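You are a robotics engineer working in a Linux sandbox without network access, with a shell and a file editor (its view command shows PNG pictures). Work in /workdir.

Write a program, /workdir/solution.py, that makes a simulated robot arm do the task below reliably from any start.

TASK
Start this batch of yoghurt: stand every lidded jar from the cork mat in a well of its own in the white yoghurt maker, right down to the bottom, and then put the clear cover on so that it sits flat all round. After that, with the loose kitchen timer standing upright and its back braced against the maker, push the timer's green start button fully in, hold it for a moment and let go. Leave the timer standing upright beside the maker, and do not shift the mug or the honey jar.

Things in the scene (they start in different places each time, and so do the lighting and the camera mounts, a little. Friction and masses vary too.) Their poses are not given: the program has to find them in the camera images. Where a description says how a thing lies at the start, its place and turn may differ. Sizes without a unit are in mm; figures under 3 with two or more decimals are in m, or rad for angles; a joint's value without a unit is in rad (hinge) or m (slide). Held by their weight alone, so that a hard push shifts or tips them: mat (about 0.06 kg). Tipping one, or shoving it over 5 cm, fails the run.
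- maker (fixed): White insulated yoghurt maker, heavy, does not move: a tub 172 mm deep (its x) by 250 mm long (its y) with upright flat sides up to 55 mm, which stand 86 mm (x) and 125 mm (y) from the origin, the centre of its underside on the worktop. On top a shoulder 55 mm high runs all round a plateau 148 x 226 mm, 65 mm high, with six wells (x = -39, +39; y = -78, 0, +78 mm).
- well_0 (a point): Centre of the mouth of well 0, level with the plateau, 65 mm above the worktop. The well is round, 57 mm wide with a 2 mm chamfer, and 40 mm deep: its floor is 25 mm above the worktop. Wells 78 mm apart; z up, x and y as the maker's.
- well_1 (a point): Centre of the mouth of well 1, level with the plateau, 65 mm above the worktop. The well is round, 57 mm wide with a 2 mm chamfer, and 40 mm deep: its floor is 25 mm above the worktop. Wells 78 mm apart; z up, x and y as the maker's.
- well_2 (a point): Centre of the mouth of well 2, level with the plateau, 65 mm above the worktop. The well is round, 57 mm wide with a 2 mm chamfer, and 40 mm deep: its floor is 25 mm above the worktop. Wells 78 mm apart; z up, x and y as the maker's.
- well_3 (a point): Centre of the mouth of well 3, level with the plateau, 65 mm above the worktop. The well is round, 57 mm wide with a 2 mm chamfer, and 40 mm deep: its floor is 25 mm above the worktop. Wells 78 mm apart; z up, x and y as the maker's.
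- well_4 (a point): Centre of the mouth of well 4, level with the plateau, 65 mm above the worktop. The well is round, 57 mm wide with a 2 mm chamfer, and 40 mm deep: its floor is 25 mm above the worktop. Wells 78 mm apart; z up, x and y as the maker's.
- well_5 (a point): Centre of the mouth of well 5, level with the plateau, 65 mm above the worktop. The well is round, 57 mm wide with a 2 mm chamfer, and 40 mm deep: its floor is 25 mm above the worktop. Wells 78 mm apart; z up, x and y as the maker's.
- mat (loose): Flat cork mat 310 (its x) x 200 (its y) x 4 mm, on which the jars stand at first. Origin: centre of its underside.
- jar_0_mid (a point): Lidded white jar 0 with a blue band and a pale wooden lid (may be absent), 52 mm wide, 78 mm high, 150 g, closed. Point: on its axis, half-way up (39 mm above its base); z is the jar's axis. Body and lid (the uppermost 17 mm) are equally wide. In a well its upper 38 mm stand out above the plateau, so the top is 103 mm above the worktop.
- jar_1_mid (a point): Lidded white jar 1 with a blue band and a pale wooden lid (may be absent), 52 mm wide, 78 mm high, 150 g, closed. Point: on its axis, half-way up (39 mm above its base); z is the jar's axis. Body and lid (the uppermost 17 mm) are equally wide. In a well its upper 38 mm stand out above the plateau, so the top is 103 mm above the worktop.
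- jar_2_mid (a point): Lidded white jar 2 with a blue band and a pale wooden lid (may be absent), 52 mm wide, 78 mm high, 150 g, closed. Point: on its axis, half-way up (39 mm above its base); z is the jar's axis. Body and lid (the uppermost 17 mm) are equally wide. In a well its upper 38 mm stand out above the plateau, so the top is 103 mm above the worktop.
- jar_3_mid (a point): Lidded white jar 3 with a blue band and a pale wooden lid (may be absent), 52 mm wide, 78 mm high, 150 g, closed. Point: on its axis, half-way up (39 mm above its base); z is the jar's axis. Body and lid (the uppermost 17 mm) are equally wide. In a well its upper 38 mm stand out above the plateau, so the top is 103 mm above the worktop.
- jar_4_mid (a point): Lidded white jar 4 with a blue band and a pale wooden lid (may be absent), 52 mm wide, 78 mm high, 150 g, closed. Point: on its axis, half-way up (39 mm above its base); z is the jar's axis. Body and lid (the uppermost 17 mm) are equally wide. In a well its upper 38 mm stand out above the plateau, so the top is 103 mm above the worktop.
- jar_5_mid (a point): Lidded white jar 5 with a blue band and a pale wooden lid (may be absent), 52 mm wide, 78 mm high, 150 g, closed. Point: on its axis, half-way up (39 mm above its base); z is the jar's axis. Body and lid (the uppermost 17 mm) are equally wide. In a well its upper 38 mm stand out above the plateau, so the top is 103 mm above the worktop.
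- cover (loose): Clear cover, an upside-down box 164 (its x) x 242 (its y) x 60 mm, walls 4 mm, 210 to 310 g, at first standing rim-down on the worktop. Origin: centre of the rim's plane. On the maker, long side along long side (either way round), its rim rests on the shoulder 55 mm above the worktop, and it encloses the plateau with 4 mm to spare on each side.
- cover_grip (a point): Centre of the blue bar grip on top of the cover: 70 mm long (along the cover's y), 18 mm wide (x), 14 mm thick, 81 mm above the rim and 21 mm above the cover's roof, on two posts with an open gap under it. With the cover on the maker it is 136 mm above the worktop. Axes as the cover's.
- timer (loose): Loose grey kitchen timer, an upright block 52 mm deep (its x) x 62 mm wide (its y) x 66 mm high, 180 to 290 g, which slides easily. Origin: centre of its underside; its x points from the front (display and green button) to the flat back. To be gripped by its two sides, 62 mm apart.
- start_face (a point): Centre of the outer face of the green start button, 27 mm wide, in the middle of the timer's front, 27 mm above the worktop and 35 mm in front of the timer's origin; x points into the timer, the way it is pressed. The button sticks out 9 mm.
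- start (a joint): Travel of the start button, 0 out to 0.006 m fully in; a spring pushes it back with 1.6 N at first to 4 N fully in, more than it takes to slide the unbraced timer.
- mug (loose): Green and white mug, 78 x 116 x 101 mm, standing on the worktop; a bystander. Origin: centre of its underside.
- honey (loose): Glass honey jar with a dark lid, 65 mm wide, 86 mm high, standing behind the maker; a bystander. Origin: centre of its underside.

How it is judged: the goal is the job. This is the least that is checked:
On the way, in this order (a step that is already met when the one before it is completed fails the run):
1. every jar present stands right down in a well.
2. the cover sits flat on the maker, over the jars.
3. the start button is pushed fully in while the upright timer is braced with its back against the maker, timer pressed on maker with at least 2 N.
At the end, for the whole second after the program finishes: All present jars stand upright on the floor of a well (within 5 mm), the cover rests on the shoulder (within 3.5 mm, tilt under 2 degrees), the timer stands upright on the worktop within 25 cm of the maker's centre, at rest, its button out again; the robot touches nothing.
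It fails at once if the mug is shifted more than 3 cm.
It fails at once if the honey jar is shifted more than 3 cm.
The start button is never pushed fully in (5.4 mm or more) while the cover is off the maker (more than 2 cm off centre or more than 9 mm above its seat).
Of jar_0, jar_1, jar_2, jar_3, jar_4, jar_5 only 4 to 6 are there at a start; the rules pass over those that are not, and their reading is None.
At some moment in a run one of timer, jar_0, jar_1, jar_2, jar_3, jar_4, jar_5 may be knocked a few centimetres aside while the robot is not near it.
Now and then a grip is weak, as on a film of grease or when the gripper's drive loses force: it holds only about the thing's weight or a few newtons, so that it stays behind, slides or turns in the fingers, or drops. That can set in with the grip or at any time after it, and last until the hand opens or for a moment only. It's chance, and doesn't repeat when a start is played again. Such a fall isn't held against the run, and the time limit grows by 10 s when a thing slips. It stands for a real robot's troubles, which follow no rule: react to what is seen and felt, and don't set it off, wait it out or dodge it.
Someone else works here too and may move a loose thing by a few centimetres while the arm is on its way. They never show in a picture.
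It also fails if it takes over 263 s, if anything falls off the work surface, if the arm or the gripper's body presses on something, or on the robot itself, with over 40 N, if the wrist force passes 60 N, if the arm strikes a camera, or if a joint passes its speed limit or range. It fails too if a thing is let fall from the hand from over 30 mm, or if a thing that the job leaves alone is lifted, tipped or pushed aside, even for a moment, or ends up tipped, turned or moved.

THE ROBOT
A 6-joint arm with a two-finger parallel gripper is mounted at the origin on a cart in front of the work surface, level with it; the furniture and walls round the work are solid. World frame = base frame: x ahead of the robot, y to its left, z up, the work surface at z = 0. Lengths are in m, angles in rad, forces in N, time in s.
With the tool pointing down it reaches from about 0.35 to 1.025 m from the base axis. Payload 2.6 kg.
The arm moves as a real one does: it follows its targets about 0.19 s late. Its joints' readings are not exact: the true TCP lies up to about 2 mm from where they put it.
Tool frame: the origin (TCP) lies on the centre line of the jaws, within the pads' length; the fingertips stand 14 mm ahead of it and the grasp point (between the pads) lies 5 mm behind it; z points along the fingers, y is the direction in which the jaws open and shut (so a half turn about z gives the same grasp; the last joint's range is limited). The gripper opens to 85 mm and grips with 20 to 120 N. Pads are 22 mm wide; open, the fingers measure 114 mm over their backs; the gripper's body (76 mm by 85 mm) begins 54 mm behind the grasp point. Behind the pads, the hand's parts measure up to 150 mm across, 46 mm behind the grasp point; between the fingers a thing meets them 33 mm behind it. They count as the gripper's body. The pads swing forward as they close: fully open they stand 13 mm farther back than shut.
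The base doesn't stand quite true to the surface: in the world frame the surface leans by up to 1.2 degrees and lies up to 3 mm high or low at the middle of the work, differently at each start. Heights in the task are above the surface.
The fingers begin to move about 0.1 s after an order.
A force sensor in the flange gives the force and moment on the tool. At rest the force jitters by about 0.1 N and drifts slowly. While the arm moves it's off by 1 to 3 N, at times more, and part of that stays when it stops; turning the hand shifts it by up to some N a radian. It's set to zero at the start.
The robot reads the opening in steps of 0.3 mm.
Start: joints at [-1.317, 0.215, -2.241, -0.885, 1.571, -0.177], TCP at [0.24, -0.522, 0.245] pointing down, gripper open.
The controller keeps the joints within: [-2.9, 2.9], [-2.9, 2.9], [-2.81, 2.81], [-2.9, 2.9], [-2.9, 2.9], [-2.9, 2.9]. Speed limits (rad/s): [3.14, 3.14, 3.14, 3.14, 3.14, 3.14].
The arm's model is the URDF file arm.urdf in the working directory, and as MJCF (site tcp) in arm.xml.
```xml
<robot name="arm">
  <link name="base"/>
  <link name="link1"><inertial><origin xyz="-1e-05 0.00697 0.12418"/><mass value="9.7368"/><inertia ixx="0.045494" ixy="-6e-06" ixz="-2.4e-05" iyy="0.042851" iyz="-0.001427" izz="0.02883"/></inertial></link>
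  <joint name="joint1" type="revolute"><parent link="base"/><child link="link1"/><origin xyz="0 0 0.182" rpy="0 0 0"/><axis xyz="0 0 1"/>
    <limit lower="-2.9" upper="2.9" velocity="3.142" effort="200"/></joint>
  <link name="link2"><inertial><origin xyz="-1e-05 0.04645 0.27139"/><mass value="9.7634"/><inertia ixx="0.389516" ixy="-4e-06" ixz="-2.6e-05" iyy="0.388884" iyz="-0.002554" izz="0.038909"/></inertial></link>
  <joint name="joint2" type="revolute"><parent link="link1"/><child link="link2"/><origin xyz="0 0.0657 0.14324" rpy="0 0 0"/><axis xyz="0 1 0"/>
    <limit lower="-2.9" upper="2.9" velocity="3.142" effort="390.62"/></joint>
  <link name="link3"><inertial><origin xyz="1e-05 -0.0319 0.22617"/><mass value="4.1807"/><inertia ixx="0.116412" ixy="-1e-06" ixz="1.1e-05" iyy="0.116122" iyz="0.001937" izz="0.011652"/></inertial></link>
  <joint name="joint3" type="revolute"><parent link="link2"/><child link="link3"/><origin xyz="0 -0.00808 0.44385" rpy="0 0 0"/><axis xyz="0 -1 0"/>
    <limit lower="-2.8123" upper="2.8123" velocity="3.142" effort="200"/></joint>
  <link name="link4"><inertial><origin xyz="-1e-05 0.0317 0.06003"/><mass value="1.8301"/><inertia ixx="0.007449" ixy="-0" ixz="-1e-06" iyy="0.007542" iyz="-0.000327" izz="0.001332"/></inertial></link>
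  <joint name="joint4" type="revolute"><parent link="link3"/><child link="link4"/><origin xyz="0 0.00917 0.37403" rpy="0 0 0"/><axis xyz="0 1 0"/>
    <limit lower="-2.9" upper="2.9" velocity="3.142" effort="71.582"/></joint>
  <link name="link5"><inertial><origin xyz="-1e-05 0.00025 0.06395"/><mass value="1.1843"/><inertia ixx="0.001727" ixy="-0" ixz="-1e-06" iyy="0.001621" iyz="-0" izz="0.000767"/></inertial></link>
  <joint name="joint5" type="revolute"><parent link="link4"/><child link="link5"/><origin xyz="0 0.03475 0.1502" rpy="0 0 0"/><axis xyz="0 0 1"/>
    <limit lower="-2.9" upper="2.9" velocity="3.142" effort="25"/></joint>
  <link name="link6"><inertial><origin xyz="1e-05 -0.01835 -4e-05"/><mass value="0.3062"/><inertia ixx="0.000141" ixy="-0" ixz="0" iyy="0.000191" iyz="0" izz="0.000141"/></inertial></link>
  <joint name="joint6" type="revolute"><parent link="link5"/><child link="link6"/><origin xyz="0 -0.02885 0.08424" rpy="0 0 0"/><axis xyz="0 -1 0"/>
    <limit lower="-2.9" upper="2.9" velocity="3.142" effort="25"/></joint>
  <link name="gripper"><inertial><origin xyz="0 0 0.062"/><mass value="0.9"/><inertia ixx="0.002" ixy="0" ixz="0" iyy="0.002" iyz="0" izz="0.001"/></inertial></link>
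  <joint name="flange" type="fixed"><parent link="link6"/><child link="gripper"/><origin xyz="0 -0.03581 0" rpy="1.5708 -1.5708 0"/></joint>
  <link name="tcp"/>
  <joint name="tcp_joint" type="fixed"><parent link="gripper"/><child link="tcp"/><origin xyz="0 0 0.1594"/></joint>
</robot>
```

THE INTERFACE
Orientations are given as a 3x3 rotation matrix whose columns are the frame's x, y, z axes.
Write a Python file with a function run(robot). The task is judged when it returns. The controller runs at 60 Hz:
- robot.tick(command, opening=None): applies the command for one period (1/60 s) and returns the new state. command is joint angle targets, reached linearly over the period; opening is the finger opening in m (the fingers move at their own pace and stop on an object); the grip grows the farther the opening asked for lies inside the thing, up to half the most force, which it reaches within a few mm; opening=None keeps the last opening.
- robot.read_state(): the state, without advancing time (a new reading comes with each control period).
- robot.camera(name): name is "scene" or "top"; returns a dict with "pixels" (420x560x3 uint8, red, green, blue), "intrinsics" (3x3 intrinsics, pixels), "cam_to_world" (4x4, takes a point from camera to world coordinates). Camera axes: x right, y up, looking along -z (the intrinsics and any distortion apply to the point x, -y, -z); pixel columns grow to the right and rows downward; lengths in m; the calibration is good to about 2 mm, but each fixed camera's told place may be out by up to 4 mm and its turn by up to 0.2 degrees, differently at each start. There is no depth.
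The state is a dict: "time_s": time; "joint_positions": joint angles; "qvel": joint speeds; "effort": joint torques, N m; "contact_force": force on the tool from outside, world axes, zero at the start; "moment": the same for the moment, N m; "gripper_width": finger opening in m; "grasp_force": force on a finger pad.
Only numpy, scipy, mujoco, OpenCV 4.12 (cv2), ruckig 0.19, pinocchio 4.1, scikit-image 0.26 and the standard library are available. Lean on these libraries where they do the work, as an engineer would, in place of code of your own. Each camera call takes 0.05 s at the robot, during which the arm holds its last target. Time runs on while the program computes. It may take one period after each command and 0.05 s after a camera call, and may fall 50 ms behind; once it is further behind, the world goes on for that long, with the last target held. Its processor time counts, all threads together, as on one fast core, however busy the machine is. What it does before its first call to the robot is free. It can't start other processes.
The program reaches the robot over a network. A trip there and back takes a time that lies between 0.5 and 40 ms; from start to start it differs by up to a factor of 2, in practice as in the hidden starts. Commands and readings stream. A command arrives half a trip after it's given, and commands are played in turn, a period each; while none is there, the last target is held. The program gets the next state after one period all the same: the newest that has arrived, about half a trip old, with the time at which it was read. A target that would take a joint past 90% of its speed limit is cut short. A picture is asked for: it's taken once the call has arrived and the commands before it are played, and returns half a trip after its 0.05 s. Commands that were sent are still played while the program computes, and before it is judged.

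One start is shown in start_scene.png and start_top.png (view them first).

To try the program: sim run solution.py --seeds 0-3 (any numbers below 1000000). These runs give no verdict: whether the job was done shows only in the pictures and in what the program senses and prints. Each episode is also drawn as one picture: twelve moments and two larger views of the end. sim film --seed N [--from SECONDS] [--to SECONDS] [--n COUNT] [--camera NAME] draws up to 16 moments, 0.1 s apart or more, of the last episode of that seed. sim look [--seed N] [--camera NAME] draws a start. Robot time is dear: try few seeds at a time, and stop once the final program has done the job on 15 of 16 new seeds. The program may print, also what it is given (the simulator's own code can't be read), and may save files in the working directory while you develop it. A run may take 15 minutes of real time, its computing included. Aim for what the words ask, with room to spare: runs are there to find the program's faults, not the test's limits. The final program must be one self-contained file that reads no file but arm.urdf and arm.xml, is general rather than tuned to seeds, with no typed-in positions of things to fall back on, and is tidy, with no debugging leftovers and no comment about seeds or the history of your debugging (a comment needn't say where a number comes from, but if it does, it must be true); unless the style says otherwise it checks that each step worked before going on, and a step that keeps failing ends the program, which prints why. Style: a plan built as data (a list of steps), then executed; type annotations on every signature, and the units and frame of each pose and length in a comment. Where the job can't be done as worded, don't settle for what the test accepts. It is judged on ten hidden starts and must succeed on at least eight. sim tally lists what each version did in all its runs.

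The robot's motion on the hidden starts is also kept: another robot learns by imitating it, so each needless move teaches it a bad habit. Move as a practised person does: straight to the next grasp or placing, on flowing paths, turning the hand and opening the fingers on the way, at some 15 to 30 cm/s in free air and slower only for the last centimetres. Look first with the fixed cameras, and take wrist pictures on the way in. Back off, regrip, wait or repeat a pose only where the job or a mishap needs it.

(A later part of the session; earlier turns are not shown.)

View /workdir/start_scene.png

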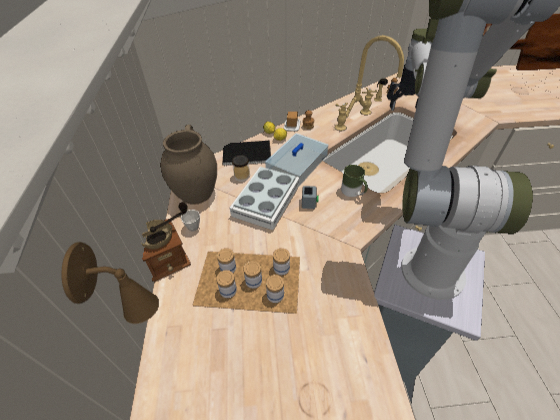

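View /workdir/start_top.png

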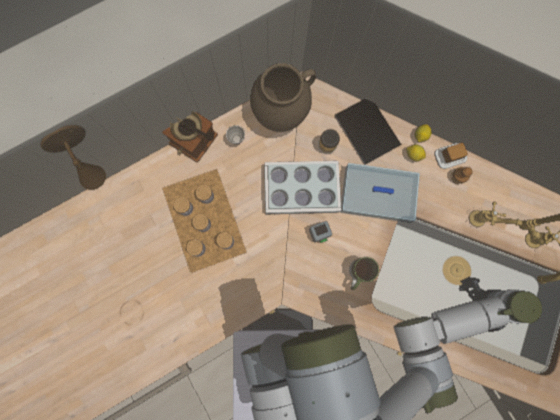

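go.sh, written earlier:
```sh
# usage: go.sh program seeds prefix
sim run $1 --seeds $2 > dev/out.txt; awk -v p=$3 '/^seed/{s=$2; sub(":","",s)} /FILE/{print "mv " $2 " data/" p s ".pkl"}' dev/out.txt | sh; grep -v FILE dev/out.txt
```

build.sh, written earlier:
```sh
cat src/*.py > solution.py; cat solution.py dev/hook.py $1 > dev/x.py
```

```bash
cd /workdir && sh dev/build.sh && wc solution.py && cat src/1_head.py src/2_vision.py
```

```bash
cd /workdir && cat src/3_arm.py
```

```bash
cd /workdir && head -c 29000 src/4_job.py
```

```bash
cd /workdir && tail -c +29001 src/4_job.py; cat dev/hook.py dev/go.sh dev/d1.py; sim tally
```

```text
 1466  9479 76884 solution.py
"""Load the yoghurt maker, put its cover on and start the kitchen timer.

Units: m, rad, s, N, N m. Unless a comment says otherwise, points and poses are in the worktop
frame: the robot's base frame, leaned and lifted so that the worktop is the plane z = 0.
A pose is (x, y, z, yaw, pitch, roll), the angles being turns about z, then y, then x.
A hand pose is that of the hand frame: origin at the TCP, x as the tool's x, y along the jaws'
travel and z from the fingertips to the wrist, so all its angles are zero when it points down.
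"""
from __future__ import annotations

from collections import Counter, deque
from dataclasses import dataclass
from functools import partial
from itertools import product
from typing import Any, Callable, Iterator, Sequence

import cv2
import mujoco
import numpy as np
from scipy.optimize import least_squares
from scipy.spatial.transform import Rotation

cv2.setNumThreads(1)

Array = np.ndarray
Cue = Callable[[Array], Array]
UP = np.array([0.0, 0.0, 1.0])

# Sizes of the things, m, each in its own frame.
WELLS = np.array([(x, y, 0.025) for y in (-0.078, 0.0, 0.078) for x in (0.039, -0.039)])  # floors
WELL_RADIUS, WELL_DEPTH = 0.0285, 0.040
MAKER_HALF, SHOULDER, PLATEAU = (0.086, 0.125), 0.055, 0.065
MAT_TOP = 0.004
JAR_RADIUS, JAR_HEIGHT = 0.026, 0.078
JAR_FOOT, JAR_BAND, JAR_LID, JAR_BRIM = 0.0085, 0.0235, 0.0675, 0.078  # heights of its edges in pictures
COVER_HALF, COVER_HEIGHT = (0.082, 0.121), 0.060
BAR_WIDTH, BAR_MIDDLE = 0.018, 0.081
GRIP_BOXES = np.array([[(0, 0, BAR_MIDDLE), (0.0078, 0.034, 0.006)],  # centres and half sizes in pictures
                       *([(0, side * 0.028, 0.068), (0.005, 0.004, 0.0075)] for side in (-1, 1))])
TIMER_HALF, TIMER_HEIGHT = (0.026, 0.031), 0.066
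PANEL_CENTRE, PANEL_HALF = np.array([0.0035, 0.0, 0.0675]), (0.0148, 0.0195)
BUTTON, BUTTON_TRAVEL = np.array([-0.035, 0.0, 0.027]), 0.006
MUG_RADIUS, MUG_HEIGHT = 0.039, 0.101

# The part of the worktop that is searched: centre and half sizes, m.
AREA_CENTRE, AREA_HALF = np.array([0.6, 0.05, 0.0]), (0.42, 0.7)


class Mishap(Exception):
    """A step did not work; the text says what was seen or felt."""


# ---------------------------------------------------------------- geometry

def pose_at(point: Sequence[float], yaw: float = 0.0, pitch: float = 0.0, roll: float = 0.0) -> Array:
    """Pose from a point (m) and angles (rad)."""
    return np.array([*point, yaw, pitch, roll], float)


def rotation(pose: Array) -> Array:
    """Rotation matrix of a pose."""
    (cy, cp, cr), (sy, sp, sr) = np.cos(pose[3:]), np.sin(pose[3:])
    return np.array([[cy * cp, cy * sp * sr - sy * cr, cy * sp * cr + sy * sr],
                     [sy * cp, sy * sp * sr + cy * cr, sy * sp * cr - cy * sr],
                     [-sp, cp * sr, cp * cr]])


def angles(turn: Array) -> Array:
    """Yaw, pitch and roll (rad) of a rotation matrix."""
    return np.array([np.arctan2(turn[1, 0], turn[0, 0]), np.arcsin(np.clip(-turn[2, 0], -1, 1)),
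                     np.arctan2(turn[2, 1], turn[2, 2])])


def outer(pose: Array, points: Array) -> Array:
    """Points (m) of a pose's own frame, in the frame the pose is given in."""
    return np.asarray(points) @ rotation(pose).T + pose[:3]


def inner(pose: Array, points: Array) -> Array:
    """Points (m) of the frame a pose is given in, in the pose's own frame."""
    return (np.asarray(points) - pose[:3]) @ rotation(pose)


def compose(pose: Array, local: Array) -> Array:
    """A pose given in another pose's frame, in the frame that one is given in."""
    return np.r_[outer(pose, local[:3]), angles(rotation(pose) @ rotation(local))]


def relative(pose: Array, other: Array) -> Array:
    """The other pose in the first pose's frame."""
    return np.r_[inner(pose, other[:3]), angles(rotation(pose).T @ rotation(other))]


def moved(pose: Array, shift: Array) -> Array:
    """A pose shifted by a vector (m) of the frame it is given in."""
    return np.r_[pose[:3] + shift, pose[3:]]


def at_height(pose: Array, z: float) -> Array:
    """A pose moved straight up or down to the height z (m)."""
    return moved(pose, (z - pose[2]) * UP)


def wrap(angle: float, period: float = 2 * np.pi) -> float:
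    """The angle (rad) nearest to zero that differs from this one by whole periods."""
    return (angle + period / 2) % period - period / 2


def heading(angle: Array | float) -> Array:
    """Level unit vectors at the given angles (rad) from x."""
    return np.stack([np.cos(angle), np.sin(angle), np.zeros_like(angle)], -1)


def tilt(pose: Array) -> float:
    """Angle (rad) between a pose's z and the vertical."""
    return float(np.arccos(np.clip(rotation(pose)[2, 2], -1, 1)))


def apart(first: Array, second: Array) -> float:
    """Level distance (m) between two points or poses."""
    return float(np.hypot(*(first[:2] - second[:2])))


def grid(centre: Sequence[float], half: Sequence[float], step: float, z: float) -> Array:
    """Level grid of points at the height z, indexed by x and y; all in m."""
    x, y = (centre[i] + np.arange(-half[i], half[i] + 1e-9, step) for i in (0, 1))
    return np.stack(np.broadcast_arrays(x[:, None], y[None, :], z), -1)


@dataclass
class Solid:
    """An upright obstacle: a box standing on a pose, grown sideways by a radius."""
    pose: Array  # worktop frame
    half: tuple[float, float]  # m, own frame
    height: float  # m above the pose
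    radius: float = 0.0  # m

    def distance(self, points: Array) -> Array:
        """Distance (m) of points (worktop frame) from the solid, negative inside it."""
        local = inner(self.pose, points)
        out = np.abs(local[..., :2]) - self.half
        side = np.linalg.norm(np.maximum(out, 0), axis=-1) + np.minimum(out.max(-1), 0) - self.radius
        above = local[..., 2] - self.height
        return np.hypot(np.maximum(side, 0), np.maximum(above, 0)) + np.minimum(np.maximum(side, above), 0)


def clearance(points: Array, solids: Sequence[Solid]) -> float:
    """Least distance (m) between points (worktop frame) and obstacles."""
    return min((float(solid.distance(points).min()) for solid in solids), default=1.0)


def hand_outline(opening: float) -> Array:
    """Points (m, hand frame) on the outside of the fingers, their links and the gripper's body."""
    back = opening / 2 + 0.0145
    knuckle = 0.075 - 0.15 * (0.085 - opening)
    levels = [(0.011, back, -0.012), (0.011, back, 0.008), (0.014, back + 0.002, 0.028),
              (0.014, (back + knuckle) / 2, 0.040), (0.014, knuckle, 0.051), (0.014, knuckle, 0.075),
              (0.020, back - 0.005, 0.045), (0.038, 0.025, 0.059), (0.030, 0.0425, 0.059),
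              (0.038, 0.025, 0.085), (0.030, 0.0425, 0.085), (0.038, 0.0425, 0.12)]
    return np.array([(i * x, j * y, z) for x, y, z in levels
                     for i, j in product((-1, 0, 1), repeat=2) if j or (i and z > 0.055)])


# ---------------------------------------------------------------- vision

@dataclass
class Camera:
    """A pinhole camera."""
    intrinsics: Array  # pixels
    eye: Array  # m, worktop frame
    axes: Array  # rotation from the camera frame to the worktop frame

    def projection(self) -> Array:
        """Matrix from offsets to the eye (m, worktop frame) to homogeneous pixels."""
        return self.intrinsics @ (self.axes * (1, -1, -1)).T

    def project(self, points: Array) -> Array:
        """Pixels (column, row) of points (m, worktop frame)."""
        pixels = (points - self.eye) @ self.projection().T
        return pixels[..., :2] / pixels[..., 2:]

    def ray_to_height(self, pixels: Array, z: Array | float) -> Array:
        """Points (m, worktop frame) seen at these pixels, if they lie at the height z (m)."""
        rays = np.insert(pixels, 2, 1.0, axis=-1) @ np.linalg.inv(self.projection()).T
        return self.eye + rays * (z - self.eye[2]) / rays[..., 2:]


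@dataclass
class View:
    """A picture and the camera that took it."""
    camera: Camera
    image: Array

    def pick(self, pixels: Array) -> Array:
        """Colours at an array of pixels (column, row) with two or more leading axes."""
        where = pixels.astype(np.float32).reshape(len(pixels), -1, 2)
        colours = cv2.remap(self.image, where, None, cv2.INTER_LINEAR, borderMode=cv2.BORDER_REPLICATE)
        return colours.reshape(*pixels.shape[:-1], 3)

    def colour(self, points: Array) -> Array:
        """Colours seen at an array of points (m, worktop frame) with two or more leading axes."""
        return self.pick(self.camera.project(points))


def grey(rgb: Array) -> Array:
    return (rgb[..., 0] + rgb[..., 1] + rgb[..., 2]) / 3


def lightness(rgb: Array) -> Array:
    """Its steps are the same in sun and shadow."""
    return np.log(grey(rgb) + 10)


def warmth(rgb: Array) -> Array:
    """High on wood and cork, low on white and blue; shadows hardly change it."""
    return np.log((rgb[..., 0] + 8) / (rgb[..., 2] + 8))


def coolness(rgb: Array) -> Array:
    return -warmth(rgb)


def red(rgb: Array) -> Array:
    return rgb[..., 0]


def greenness(rgb: Array) -> Array:
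    return (rgb[..., 1] - np.maximum(rgb[..., 0], rgb[..., 2])) / (3 * grey(rgb) + 20)


@dataclass
class Edge:
    """A stretch of outline across which a colour cue rises; a cue of None means any change."""
    points: Array  # m, the thing's frame
    along: Array  # unit tangents, the thing's frame
    across: Array  # unit vectors towards the side where the cue is higher, the thing's frame
    cue: Cue | None
    contrast: float  # rise of the cue that counts as a clear edge


Model = Callable[[Array], list[Edge]]  # the edges visible from an eye (m, the thing's frame)


def arc(centre: Array, radius: float, bearings: Array, cue: Cue | None, contrast: float,
        across: Array | None = None) -> Edge:
    """Part of a level circle (m, the thing's frame); the cue rises outwards unless told."""
    radial = heading(bearings)
    rising = radial if across is None else np.tile(across, (len(radial), 1))
    return Edge(centre + radius * radial, heading(bearings + np.pi / 2), rising, cue, contrast)


def line(start: Array, end: Array, across: Array, count: int, cue: Cue | None, contrast: float) -> Edge:
    """A straight edge between two points (m, the thing's frame)."""
    along = (end - start) / np.linalg.norm(end - start)
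    return Edge(np.linspace(start, end, count), np.tile(along, (count, 1)), np.tile(across, (count, 1)),
                cue, contrast)


def rectangle(centre: Array, half: Sequence[float], count: int, cue: Cue, contrast: float) -> list[Edge]:
    """A level rectangle (m, the thing's frame) without its corners; the cue rises outwards."""
    edges = []
    for axis, sign in product((0, 1), (-1, 1)):
        out, run = sign * np.eye(3)[axis], np.eye(3)[1 - axis] * (half[1 - axis] - 0.004)
        middle = centre + out * half[axis]
        edges.append(line(middle - run, middle + run, out, count, cue, contrast))
    return edges


def maker_model(eye: Array) -> list[Edge]:
    """The mouths of the six wells."""
    return [arc(well + WELL_DEPTH * UP, WELL_RADIUS, np.arange(24) * np.pi / 12, grey, 20) for well in WELLS]


def bar_model(eye: Array) -> list[Edge]:
    """The silhouette of the cover's blue grip and its posts."""
    points, along, across = [], [], []
    for (centre, half), run, signs in product(GRIP_BOXES, range(3), product((-1, 1), repeat=2)):
        faces = np.delete(np.eye(3), run, 0) * np.array(signs)[:, None]
        middle = centre + faces.sum(0) * half
        if np.prod(faces @ (eye - middle)) < 0:
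            count = max(3, round(half[run] / 0.003))
            points += list(middle + np.outer(np.linspace(-1, 1, count) * (half[run] - 0.003), np.eye(3)[run]))
            along += [np.eye(3)[run]] * count
            across += [faces.sum(0) / np.sqrt(2)] * count
    points, along, across = map(np.array, (points, along, across))
    sights = eye - points
    aside = np.cross(sights, along)
    aside *= np.sign((aside * across).sum(1, keepdims=True)) / np.linalg.norm(aside, axis=1, keepdims=True)
    walls = GRIP_BOXES[:, :1] + GRIP_BOXES[:, 1:] * [[-1], [1]]
    crossings = (walls - (points + 0.003 * aside)[:, None, None]) / (sights[:, None, None] + 1e-12)
    free = (crossings.min(2).max(2) > crossings.max(2).min(2)).all(1)
    return [Edge(points[free], along[free], aside[free], red, 35)]


def timer_model(eye: Array) -> list[Edge]:
    """The dark panel on top of the timer."""
    return rectangle(PANEL_CENTRE, PANEL_HALF, 10, lightness, 0.1)


def jar_model(eye: Array) -> list[Edge]:
    """A whole jar: the outline of its white body, its band and the far side of its lid."""
    bearing = np.arctan2(eye[1], eye[0])
    near = bearing + np.linspace(-1.15, 1.15, 14)
    edges = [arc(JAR_LID * UP, JAR_RADIUS, near, warmth, 0.2, UP),
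             arc(JAR_FOOT * UP, JAR_RADIUS, near, warmth, 0.2, -UP),
             arc(JAR_BRIM * UP, 0.025, bearing + np.pi + np.linspace(-1.5, 1.5, 14), None, 30)]
    if np.hypot(*eye[:2]) > 0.45 * eye[2]:
        edges += [arc((JAR_BAND + side * 0.0045) * UP, JAR_RADIUS, near, warmth, 0.11, side * UP)
                  for side in (-1, 1)]
    for flank in heading(bearing + np.array([-1.545, 1.545])):
        foot = JAR_RADIUS * flank
        edges.append(line(foot + 0.015 * UP, foot + 0.055 * UP, flank, 8, warmth, 0.2))
    return edges


def lid_model(eye: Array) -> list[Edge]:
    """The outline of a jar's lid against the white maker."""
    near = np.arctan2(eye[1], eye[0]) + np.linspace(-1.45, 1.45, 16)
    return [arc(JAR_LID * UP, JAR_RADIUS, near, coolness, 0.2),
            arc(JAR_BRIM * UP, 0.025, near + np.pi, coolness, 0.2)]


def fallen_jar_model(eye: Array) -> list[Edge]:
    """A jar seen from the side, against any background."""
    bearing = np.arctan2(eye[1], eye[0])
    near = bearing + np.linspace(-1.1, 1.1, 12)
    edges = [arc(JAR_LID * UP, JAR_RADIUS, near, warmth, 0.15, UP),
             arc(0.002 * UP, 0.022, near + np.pi * (eye[2] < 0), None, 25),
             arc(JAR_BRIM * UP, 0.025, near + np.pi * (eye[2] > JAR_BRIM), None, 25)]
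    edges += [arc((JAR_BAND + side * 0.004) * UP, JAR_RADIUS, near, warmth, 0.08, side * UP) for side in (-1, 1)]
    for flank in heading(bearing + np.array([-1.545, 1.545])):
        foot = JAR_RADIUS * flank
        edges.append(line(foot + 0.012 * UP, foot + 0.075 * UP, flank, 12, None, 25))
    return edges


def edge_offsets(view: View, pose: Array, edges: list[Edge], reach: float) -> tuple[Array, ...]:
    """Search across a thing's edges, up to reach (pixels), for where they are in the picture.

    Returns the edge points (m, the thing's frame), their unit normals in the picture, the offsets
    found along these (pixels) and how clear each edge is (0 to 1).
    """
    points, along, across = (np.vstack([getattr(edge, part) for edge in edges])
                             for part in ("points", "along", "across"))
    pixels, ahead, beside = (view.camera.project(outer(pose, points + 1e-3 * nudge))
                             for nudge in (0.0, along, across))
    normals = (ahead - pixels)[:, ::-1] * (1, -1)
    normals /= np.linalg.norm(normals, axis=1, keepdims=True) + 1e-12
    normals *= np.sign((normals * (beside - pixels)).sum(1, keepdims=True))
    steps = np.arange(-reach - 1.25, reach + 1.26, 0.25)
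    strips = view.pick(pixels[:, None] + steps[:, None] * normals[:, None])
    rises = []
    for edge, strip in zip(edges, np.split(strips, np.cumsum([len(edge.points) for edge in edges]))):
        before, after = strip[:, :-6], strip[:, 6:]
        rise = np.linalg.norm(after - before, axis=2) if edge.cue is None else edge.cue(after) - edge.cue(before)
        rises.append(rise / edge.contrast)
    rises, steps = np.vstack(rises), steps[3:-3]
    best = (rises * np.exp(-0.25 * (steps / reach) ** 2)).argmax(1)
    peaks = rises[np.arange(len(best)), best]
    weights = np.maximum(rises - peaks[:, None] / 2, 0) * (np.abs(steps - steps[best, None]) <= 1.25) + 1e-9
    return points, normals, (weights * steps).sum(1) / weights.sum(1), np.clip(2 * peaks - 1, 0, 1)


def fit(views: Sequence[View], start: Array, model: Model, free: Sequence[int],
        reaches: Sequence[float] = (3, 2, 1.5, 1.5)) -> tuple[Array, float]:
    """Align a model with the pictures by varying the listed entries of its pose (worktop frame).

    Returns the pose and its support: the share of the outline that lies on clear edges.
    """
    pose, free = start.copy(), list(free)
    for reach in reaches:
        slopes, offsets, clear = [], [], []
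        for view in views:
            points, normals, found, weights = edge_offsets(view, pose, model(inner(pose, view.camera.eye)), reach)
            pixels = view.camera.project(outer(pose, points))
            slopes.append(np.stack([((view.camera.project(outer(pose + 1e-4 * nudge, points)) - pixels)
                                     * normals).sum(1) / 1e-4 for nudge in np.eye(6)[free]], 1))
            offsets.append(found)
            clear.append(weights)
        slopes, offsets, clear = np.vstack(slopes), np.concatenate(offsets), np.concatenate(clear)
        weights = clear
        for _ in range(4):
            step = np.linalg.solve(slopes.T @ (slopes * weights[:, None]) + np.eye(len(free)),
                                   slopes.T @ (weights * offsets))
            misfit = offsets - slopes @ step
            weights = clear / (1 + (misfit / (0.3 * reach)) ** 2)
        pose[free] += step
    return pose, float((clear * (np.abs(misfit) < 0.8)).mean())


SLIDE, SLIDE_AND_TURN = (0, 1), (0, 1, 3)  # entries of a pose that a fit may vary


def peaks_of(points: Array, scores: Array, least: float, spacing: float) -> Iterator[int]:
    """Indices of the best-scoring points (m), no two of them closer than spacing (m)."""
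    scores = scores.copy()
    while len(scores) and scores.max() > least:
        best = int(scores.argmax())
        scores[np.linalg.norm(points - points[best], axis=1) < spacing] = least
        yield best


def find_maker(view: View) -> Array:
    """Pose of the empty maker, from the pattern of its wells."""
    places = grid(AREA_CENTRE, AREA_HALF, 0.005, PLATEAU)
    image = grey(view.colour(places))
    patch = grid((0, 0), (0.125, 0.125), 0.005, 0.0)
    matches = []
    for yaw in np.radians(np.arange(-88, 90, 4)):
        local = inner(pose_at((0, 0, 0), yaw), patch)[..., :2]
        inside = (np.abs(local) < (0.078, 0.117)).all(2)
        to_well = np.linalg.norm(local[:, :, None] - WELLS[:, :2], axis=3).min(2)
        pattern = np.clip((to_well - WELL_RADIUS) / 0.004, -1, 1)
        pattern = ((pattern - pattern[inside].mean()) * inside).astype(np.float32)
        _, score, _, (column, row) = cv2.minMaxLoc(cv2.matchTemplate(image, pattern, cv2.TM_CCORR))
        matches.append((score, (*places[row + len(patch) // 2, column + len(patch) // 2, :2], 0.0), yaw))
    pose, support = fit([view], pose_at(*max(matches)[1:]), maker_model, SLIDE_AND_TURN)
    if support < 0.5:
        raise Mishap("the maker is not to be seen")
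    return pose


def find_jars(view: View, centre: Array, half: Sequence[float], z: float) -> list[tuple[Array, float]]:
    """Poses and supports of upright jars with their bases at the height z in an area (m)."""
    bases = grid(centre, half, 0.003, z)
    bases = bases[warmth(view.colour(bases + JAR_HEIGHT * UP)) - warmth(view.colour(bases + JAR_FOOT * UP)) > 0.2]
    if not len(bases):
        return []
    bearings = np.arctan2(*(view.camera.eye - bases).T[1::-1])[:, None]
    front = JAR_RADIUS * heading(bearings + np.linspace(-0.8, 0.8, 5))
    lid = warmth(view.colour(bases[:, None] + 0.018 * heading(np.arange(8) * np.pi / 4) + JAR_HEIGHT * UP))
    body, band, foot = (warmth(view.colour(bases[:, None] + front + up * UP)) for up in (0.045, JAR_BAND, JAR_FOOT + 0.002))
    scores = (np.clip((lid - body.mean(1, keepdims=True)) / 0.25, 0, 1).mean(1)
              * (0.25 + 0.75 * np.clip((np.minimum(body, foot) - band) / 0.08, 0, 1).mean(1))
              * np.clip(1.6 - lid.std(1) / 0.1, 0, 1) * np.clip(1.6 - body.std(1) / 0.1, 0, 1))
    return [fit([view], pose_at(bases[best]), jar_model, SLIDE) for best in peaks_of(bases, scores, 0.3, 0.04)]


def find_lids(top: View, scene: View, maker: Array) -> list[Array]:
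    """Centres (m, worktop frame) of the tops of the lids that face upwards over the maker."""
    disc = np.vstack([radius * heading(np.arange(8) * np.pi / 4 + 20 * radius) for radius in (0.009, 0.019)])
    around = 0.035 * heading(np.arange(12) * np.pi / 6)

    def lid_like(view: View, centres: Array) -> Array:
        inside, outside = (warmth(view.colour(centres[:, None] + points)) for points in (disc, around))
        return np.clip((inside - np.percentile(outside, 40, axis=1, keepdims=True)) / 0.25, 0, 1).mean(1) - inside.std(1)

    centres = outer(maker, grid((0, 0), (0.085, 0.125), 0.003, 0.11).reshape(-1, 3))
    lids = []
    for best in peaks_of(centres, lid_like(top, centres), 0.7, 0.04):
        ray = top.camera.ray_to_height(top.camera.project(centres[best]), np.arange(0.097, 0.152, 0.002)[:, None])
        start = ray[lid_like(scene, ray).argmax()]
        jar, support = fit([top, scene], pose_at(start - JAR_HEIGHT * UP), lid_model, (0, 1, 2))
        if support > 0.4:
            lids.append(jar[:3] + JAR_HEIGHT * UP)
    return lids


def find_fallen_jar(views: Sequence[View], before: View, maker: Array) -> tuple[Array, float]:
    """Pose and support of a jar lying on the worktop or the maker, where the first of the
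    pictures differs from the one taken before."""
    bands = grid(AREA_CENTRE, AREA_HALF, 0.003, JAR_RADIUS + MAT_TOP / 2)
    bands[Solid(maker, MAKER_HALF, PLATEAU).distance(bands) < 0, 2] = PLATEAU + JAR_RADIUS
    crowns = bands + JAR_RADIUS * UP
    colours = views[0].colour(crowns)
    changed = np.linalg.norm(colours - before.colour(crowns), axis=2) > 25
    bands = bands[changed & (cv2.blur(warmth(colours), (5, 5)) - warmth(colours) > 0.03)]
    if not len(bands):
        return maker, 0.0
    yaws, scores = np.radians(np.arange(0, 360, 10)), []
    for yaw in yaws:
        ring = JAR_RADIUS * (np.outer(np.sin([-0.7, 0, 0.7]), heading(yaw + np.pi / 2)) + np.outer(np.cos([-0.7, 0, 0.7]), UP))
        foot, band, body, neck, lid = (warmth(views[0].colour(bands[:, None] + ring + (along - JAR_BAND) * heading(yaw)))
                                       for along in (0.012, JAR_BAND, 0.038, 0.055, 0.073))
        scores.append(np.clip((lid - np.maximum(body, neck)) / 0.2, 0, 1).mean(1)
                      * np.clip((np.minimum(foot, body) - band) / 0.08, 0, 1).mean(1)
                      * np.clip(1.5 - np.abs(body - neck).mean(1) / 0.1, 0, 1))
    scores, best = np.array(scores), (maker, 0.0)
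    for _, index in zip(range(5), peaks_of(bands, scores.max(0), 0.2, 0.02)):
        yaw = yaws[scores[:, index].argmax()]
        level = fit(views[:1], pose_at(bands[index] - JAR_BAND * heading(yaw), yaw, np.pi / 2),
                    fallen_jar_model, SLIDE_AND_TURN)[0]
        best = max(best, fit(views, level, fallen_jar_model, range(5)), key=lambda match: match[1])
    return best


def find_bar(view: View, centre: Array, half: Sequence[float], z: float) -> tuple[Array, float]:
    """Pose and support of a level cover with its rim at the height z in an area (m)."""
    places = grid(centre, half, 0.003, z + BAR_MIDDLE)
    colours = view.colour(places)
    blue = (coolness(colours) > 0.3) & (colours[..., 2] - colours[..., :2].max(2) > 18)
    count, labels, stats, _ = cv2.connectedComponentsWithStats(blue.astype(np.uint8))
    if count < 2 or stats[1:, cv2.CC_STAT_AREA].max() < 30:
        return pose_at(centre[:3]), 0.0
    spots = places[labels == 1 + stats[1:, cv2.CC_STAT_AREA].argmax()][:, :2]
    short_axis = np.linalg.eigh(np.cov(spots.T))[1][:, 0]
    middle = view.camera.ray_to_height(view.camera.project(np.r_[spots.mean(0), z + BAR_MIDDLE]), z + BAR_MIDDLE - 0.002)
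    start = pose_at((*middle[:2], z), np.arctan2(short_axis[1], short_axis[0]))
    return fit([view], start, bar_model, SLIDE_AND_TURN)


def find_dropped_cover(views: Sequence[View]) -> tuple[Array, float]:
    """Pose and support of the cover at any height, and leaning along its grip, from two pictures."""
    heights = np.array([0.0, 0.06])
    bars = [[find_bar(view, AREA_CENTRE, AREA_HALF, z)[0] for z in heights] for view in views]
    low, high = (first[:2] - second[:2] for first, second in zip(*bars))
    share = -low @ (high - low) / max((high - low) @ (high - low), 1e-9)
    start = np.r_[bars[0][0][:3] + share * (bars[0][1] - bars[0][0])[:3], bars[0][0][3:]]
    return fit(views, start, bar_model, (0, 1, 2, 3, 5), (3, 2, 1.5, 1.5, 1.5))


def button_seen(view: View, timer: Array) -> float:
    """How green the picture is where the button of a timer with this pose would be."""
    return float(greenness(view.colour(outer(timer, grid(BUTTON + (0.003, 0, 0), (0.004, 0.008), 0.004,
                                                         BUTTON[2] + 0.005)))).max())


def panel_like(view: View, centres: Array, yaw: float) -> Array:
    """How much the picture shows an even dark panel in a grey frame round each point (m, worktop frame)."""
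    panel = grid((0, 0), (0.0105, 0.015), 0.007, 0.0).reshape(-1, 3)
    frame = np.vstack([edge.points for edge in rectangle(np.zeros(3), (0.0185, 0.024), 4, grey, 0)])
    inside, around = (view.colour(centres[:, None] + outer(pose_at((0, 0, 0), yaw), points)) for points in (panel, frame))
    framed = np.clip((lightness(around) - lightness(inside).mean(1, keepdims=True)) / 0.25, -1, 1)
    wooden = np.clip((warmth(around) - 0.14) / 0.1, 0, 1)
    return (framed - wooden).mean(1) - 1.5 * lightness(inside).std(1)


def find_timer(view: View, near: Array, half: float) -> tuple[Array, float]:
    """Pose and support of the upright timer within half (m) of a pose, which also settles
    which way it faces if the button cannot be seen."""
    centres = grid(near, (half, half), 0.003, PANEL_CENTRE[2])
    ring = lightness(view.colour(centres[:, :, None] + 0.026 * heading(np.arange(8) * np.pi / 4)))
    centres = centres[np.median(ring, 2) - lightness(view.colour(centres)) > 0.12]
    if not len(centres):
        return near, 0.0
    yaws = np.radians(np.arange(0, 180, 15))
    scores, best = np.array([panel_like(view, centres, yaw) for yaw in yaws]), (near, 0.0)
    for _, index in zip(range(3), peaks_of(centres, scores.max(0), 0.2, 0.012)):
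        start = compose(pose_at(centres[index], yaws[scores[:, index].argmax()]), pose_at(-PANEL_CENTRE))
        pose, support = fit([view], start, timer_model, SLIDE_AND_TURN, (2, 1.5, 1.5))
        if support > 0.75 and panel_like(view, outer(pose, [PANEL_CENTRE]), pose[3])[0] > 0.3:
            best = pose, support
            break
    about = compose(best[0], pose_at((2 * PANEL_CENTRE[0], 0, 0), np.pi))
    return max(best[0], about, key=lambda pose: button_seen(view, pose) + 0.03 * np.cos(pose[3] - near[3])), best[1]


def find_button(view: View) -> Array:
    """The greenest point (m, worktop frame) at the height of the timer's button."""
    places = grid(AREA_CENTRE, AREA_HALF, 0.003, BUTTON[2])
    colours = cv2.blur(view.colour(places), (3, 3))
    green = greenness(colours) * np.sqrt(grey(colours))
    return places.reshape(-1, 3)[green.argmax()]


def find_mug(view: View, timer: Array) -> Array | None:
    """Pose of the mug, known by its dark inside and greenish rim, if it is near the timer."""
    places = grid(timer, (0.3, 0.3), 0.004, MUG_HEIGHT - 0.005)
    colours = view.colour(places)
    radii = np.linalg.norm(grid((0, 0), (0.044, 0.044), 0.004, 0.0), axis=2)
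    rim, inside = ((mask / mask.sum()).astype(np.float32) for mask in (np.abs(radii - 0.036) < 0.004, radii < 0.04))
    dark = np.clip((130 - grey(colours)) / 40, 0, 1)
    olive = np.clip((colours[..., 1] - (colours[..., 0] + colours[..., 2]) / 2) / 10, 0, 1)
    olive *= dark * (colours[..., 1] > colours[..., 0] - 3)
    scores = cv2.filter2D(olive, -1, rim) * cv2.filter2D(dark, -1, inside) ** 2
    scores[np.hypot(places[..., 0], places[..., 1]) < 0.3] = 0  # the robot has olive parts too
    return pose_at((*places.reshape(-1, 3)[scores.argmax(), :2], 0.0)) if scores.max() > 0.15 else None


def align_cameras(cameras: Sequence[Camera], sightings: Sequence[Array]) -> tuple[Array, list[Camera]]:
    """Find the worktop's lean and lift and the errors of two cameras, given in the base frame.

    sightings holds, for each camera, where it puts the same points (m, base frame) on taking their
    heights above the worktop for z.
    Returns the worktop frame's pose in the base frame, and the cameras in the worktop frame.
    """
    pixels = [camera.project(points) for camera, points in zip(cameras, sightings)]
    heights = sightings[0][:, 2:]
    expected = np.array(([0.002] * 3 + [0.0017] * 3) * 2 + [0.002, 0.01, 0.01])  # m and rad

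    def corrected(errors: Array) -> tuple[Array, list[Camera]]:
        lift, pitch, roll = errors[12:]
        worktop = compose(pose_at(AREA_CENTRE + lift * UP, 0.0, pitch, roll), pose_at(-AREA_CENTRE))
        return worktop, [Camera(camera.intrinsics, inner(worktop, camera.eye + error[:3]),
                                rotation(worktop).T @ rotation(error) @ camera.axes)
                         for camera, error in zip(cameras, errors[:12].reshape(2, 6))]

    def misfit(scaled: Array) -> Array:
        first, second = (camera.ray_to_height(seen, heights)
                         for camera, seen in zip(corrected(scaled * expected)[1], pixels))
        squashed = (first - second)[:, :2].ravel() / 0.0008
        return np.r_[squashed / (1 + (squashed / 3) ** 2) ** 0.25, scaled]

    return corrected(least_squares(misfit, np.zeros(15), max_nfev=12).x * expected)
```

```text

# ---------------------------------------------------------------- the arm

PERIOD = 1 / 60  # s
FREE_SPEED, TURN_SPEED, RAMP = 0.27, 1.5, 0.35  # m/s, rad/s and s to reach them
JOINT_SPEED = 2.0  # rad/s
JOINT_RANGE = np.array([2.8, 2.8, 2.78, 2.8, 2.8, 2.8])  # rad
FLANGE = np.array([0.0, 0.0, 0.1594])  # m, hand frame: where the force sensor is
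WRIST_RADIUS = 0.06  # m, with room to spare
FIRM_GRIP = 50.0  # N on a pad
JOLT = 14.0  # N: a sudden force against a move through free air that stops it
SQUEEZE = 0.008  # m by which the opening asked for lies inside a grasped thing
TOOL_TO_HAND = np.diag([1.0, -1.0, -1.0])


@dataclass
class Stroke:
    """A smooth straight move. Strokes that overlap in time add up, which rounds the corners."""
    change: Array  # of the hand pose, worktop frame
    duration: float  # s it would take at full speed
    ramp: float  # s
    age: float = 0.0  # s

    def left(self, later: float = 0.0) -> Array:
        """The part of the change still to be made, a time (s) from now."""
        def ramped(t: float) -> float:
            t = max(t, 0.0)
            return t - self.ramp / 2 if t > self.ramp else (t - self.ramp / np.pi * np.sin(np.pi * t / self.ramp)) / 2
        age = self.age + later
        return self.change * (1 - (ramped(age) - ramped(age - self.duration)) / self.duration)


class Arm:
    """Moves the hand in the worktop frame and keeps track of what it feels."""

    def __init__(self, robot: Any, model: mujoco.MjModel, worktop: Array) -> None:
        self.robot, self.model, self.data = robot, model, mujoco.MjData(model)
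        self.worktop = worktop  # pose in the base frame
        self.state = robot.read_state()
        self.joints = np.array(self.state["joint_positions"])  # rad, last commanded
        self.pose = self.hand_at(self.joints)  # measured hand pose
        self.goal = self.pose.copy()  # hand pose once all strokes are done
        self.strokes: list[Stroke] = []
        self.opening = 0.085  # m, commanded
        self.bias = self.wrench()  # reading in free air, which drifts and turns with the hand
        self.load = np.zeros(6)  # force (N) and moment about the flange (N m) less the bias, base axes
        self.recent: deque[Array] = deque(maxlen=3)
        self.touching = False  # while set, the bias is kept as it is
        self.held: float | None = None  # m, width of the thing in the hand
        self.empty_ticks = 0  # periods for which the pads have felt nothing of it
        self.faltered = False  # whether the grip has been weak since the grasp, so the thing may have slid

    def wrench(self) -> Array:
        return np.r_[self.state["contact_force"], self.state["moment"]]

    def hand_at(self, joints: Array) -> Array:
        """Hand pose for joint angles (rad), its yaw counted on as far as the last joint turns."""
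        self.data.qpos[:] = joints
        mujoco.mj_kinematics(self.model, self.data)
        in_base = np.r_[self.data.site_xpos[0], angles(self.data.site_xmat[0].reshape(3, 3) @ TOOL_TO_HAND)]
        pose = relative(self.worktop, in_base)
        pose[3] = joints[0] - joints[5] + wrap(pose[3] - joints[0] + joints[5])
        return pose

    def joints_for(self, pose: Array, joints: Array) -> Array | None:
        """Joint angles (rad) near the given ones for a hand pose, or None if it is out of range."""
        point, turn = outer(self.worktop, pose[:3]), rotation(self.worktop) @ rotation(pose) @ TOOL_TO_HAND
        jacobian = np.zeros((6, 6))
        for _ in range(40):
            self.data.qpos[:] = joints
            mujoco.mj_kinematics(self.model, self.data)
            error = np.r_[point - self.data.site_xpos[0],
                          Rotation.from_matrix(turn @ self.data.site_xmat[0].reshape(3, 3).T).as_rotvec()]
            if np.abs(error).max() < 1e-5:
                return joints if (np.abs(joints) < JOINT_RANGE).all() else None
            mujoco.mj_comPos(self.model, self.data)
            mujoco.mj_jacSite(self.model, self.data, jacobian[:3], jacobian[3:], 0)
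            step = np.linalg.solve(jacobian, error)
            joints = joints + step * min(1.0, 0.3 / np.abs(step).max())
        return None

    def reaches(self, pose: Array, solids: Sequence[Solid] = ()) -> bool:
        """Whether a hand pose can be taken with the wrist clear of obstacles and of the robot's base."""
        bearing = np.arctan2(pose[1], pose[0])
        if self.joints_for(pose, np.array([bearing, 0.4, -2.2, -1.0, np.pi / 2, bearing - pose[3]])) is None:
            return False
        fourth, sixth = self.data.body("link4"), self.data.body("link6")
        axle = np.outer((-0.08, -0.03, 0.04), fourth.xmat.reshape(3, 3)[:, 1])
        wrist = inner(self.worktop, np.vstack([fourth.xpos + axle, np.linspace(fourth.xpos, sixth.xpos, 4)]))
        return np.hypot(*fourth.xpos[:2]) > 0.155 and min(clearance(wrist, solids), wrist[:, 2].min()) > WRIST_RADIUS

    def left(self, later: float = 0.0) -> Array:
        """How far the commanded hand pose is from the goal, a time (s) from now."""
        return sum((stroke.left(later) for stroke in self.strokes), np.zeros(6))

    def tick(self) -> None:
        """Advance the strokes by one period, or by less if a joint would turn too fast."""
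        advance = PERIOD
        for _ in range(2):
            joints = self.joints_for(self.goal - self.left(advance), self.joints)
            if joints is None:
                self.goal, self.strokes = self.goal - self.left(), []
                raise Mishap("the way leads out of the arm's range")
            excess = np.abs(joints - self.joints).max() / (JOINT_SPEED * PERIOD)
            if excess < 1.1:
                break
            advance /= excess
        for stroke in self.strokes:
            stroke.age += advance
        self.strokes = [stroke for stroke in self.strokes if stroke.age < stroke.duration + stroke.ramp]
        self.joints = joints
        self.state = self.robot.tick(joints, self.opening)
        self.pose = self.hand_at(self.state["joint_positions"])
        self.recent.append(self.wrench())
        self.load = np.mean(self.recent, 0) - self.bias
        if not self.touching:
            self.bias += self.load * min(0.08, 12.0 * PERIOD / (np.linalg.norm(self.load[:3]) + 1e-9))
        if self.held is not None:
            self.watch_grip(self.held)

    def watch_grip(self, width: float) -> None:
        """Note a weak grip on a thing of this width (m); stop and open the fingers if it is gone."""
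        self.faltered = self.faltered or self.state["grasp_force"] < FIRM_GRIP
        self.empty_ticks = self.empty_ticks + 1 if self.state["grasp_force"] < 0.05 else 0
        if self.empty_ticks > 1 or self.state["gripper_width"] < width - 0.005:
            self.held, self.opening = None, width + 0.01
            self.halt(0.003 * UP)
            raise Mishap("the thing slipped from the hand")

    def wait(self, seconds: float) -> None:
        for _ in range(round(seconds / PERIOD)):
            self.tick()

    def start(self, goal: Array, speed: float = FREE_SPEED, ramp: float = RAMP) -> None:
        """Begin a stroke to a hand pose at a speed (m/s) reached within ramp (s)."""
        change = goal - self.goal
        duration = max(np.linalg.norm(change[:3]) / speed, np.linalg.norm(change[3:]) / TURN_SPEED, ramp)
        self.strokes.append(Stroke(change, duration, ramp))
        self.goal = goal.copy()

    def halt(self, back: Array | None = None) -> None:
        """Stop where the hand really is, or a shift (m) from there, though the arm lags its target."""
        self.goal, self.strokes = self.goal - self.left(), []
        self.start(moved(self.pose, np.zeros(3) if back is None else back), 1.0, 2 * PERIOD)

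    def run_until(self, within: float = 0.0) -> None:
        """Follow the strokes until the commanded TCP is within a distance (m) of the goal."""
        while self.strokes and (not within or np.linalg.norm(self.left()[:3]) > within):
            way = self.left()[:3] / (np.linalg.norm(self.left()[:3]) + 1e-9)
            self.tick()
            if not self.touching and max(-self.load[:3] @ way, np.linalg.norm(self.load[:3]) / 2) > JOLT:
                self.halt()
                raise Mishap("the hand ran into something")

    def go(self, goal: Array, within: float = 0.0, speed: float = FREE_SPEED) -> None:
        """Move through free air to a hand pose; the next move may begin within a distance (m) of it."""
        self.start(goal, speed)
        self.run_until(within)

    def finish_turn(self, within: float) -> None:
        """Follow the strokes until the commanded angles are within so much (rad) of the goal's."""
        while np.abs(self.left()[3:]).max() > within:
            self.tick()

    def settle(self) -> None:
        """Wait until the hand has caught up with its goal."""
        self.run_until()
        for _ in range(36):
            if np.linalg.norm((self.pose - self.goal)[:3]) < 0.001:
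                break
            self.tick()

    def feel(self, goal: Array, speed: float, force: float, give: bool = False, linger: bool = True) -> bool:
        """Move slowly (m/s) to a hand pose; stop and return True on meeting a force (N) on the way.

        With give, the hand yields to level forces, and the drag they cause is not taken for a stop.
        Without linger it returns as the stroke slows down, for the next one to follow on.
        """
        way = (goal - self.goal)[:3] / np.linalg.norm((goal - self.goal)[:3])
        self.start(goal, speed, 0.12)
        ticks = after = 0
        while after < 14 and (linger or np.linalg.norm(self.left()[:3]) > 0.06 * speed):
            self.tick()
            ticks, after = ticks + 1, after + (not self.strokes)
            against, sideways = -self.load[:3] @ way, np.hypot(*self.load[:2])
            self.touching = self.touching or ticks > 18 or against > force / 2
            if against > force + (min(0.7 * sideways, 6.0) if give else 0.0) or np.linalg.norm(self.load[:3]) > 25:
                self.halt()
                return True
            if give and sideways > 1.5:
                self.goal[:2] += self.load[:2] * min(1 - 1.5 / sideways, 8 / sideways) * 0.0007 * PERIOD
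        return False

    def contact_point(self, z: float) -> Array:
        """Where (m, worktop frame) the load acts, given that it does so at the height z (m)."""
        flange = outer(self.pose, FLANGE)
        (fx, fy, fz), (mx, my, _), depth = self.load[:3], self.load[3:], z - flange[2]
        return flange + ((depth * fx - my) / max(fz, 1.0), (depth * fy + mx) / max(fz, 1.0), depth)

    def grasp(self, width: float) -> float:
        """Close on a thing of this width (m). Returns how far (m) it stood off centre along the
        hand's y, which shows in the opening at which the first pad touches it."""
        self.run_until()
        first, both, push = None, None, 0.0
        for _ in range(100):
            self.opening = max(self.opening - 0.0008, width - SQUEEZE)
            self.tick()
            grip, now = self.state["grasp_force"], self.state["gripper_width"]
            if first is None and grip > 0.05:
                first, self.touching = now, True
            if first is not None and both is None:
                push += self.load[3:] @ rotation(self.pose)[:, 0]
                both = now if grip > 5 else None
            if grip > FIRM_GRIP or now < width - 0.006:
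                break
        self.opening = width - SQUEEZE
        self.wait(0.05)
        self.touching = False
        if first is None or abs(self.state["gripper_width"] - width) > 0.005:
            raise Mishap("the fingers did not close on the thing")
        self.held, self.faltered, self.empty_ticks = width, False, 0
        return float(np.sign(push) * (first - (both or now)) / 2)

    def release(self, opening: float) -> None:
        """Open the fingers to a width (m) and wait until they have let go."""
        self.held, self.opening = None, opening
        self.wait(0.2)
        self.touching = False
```

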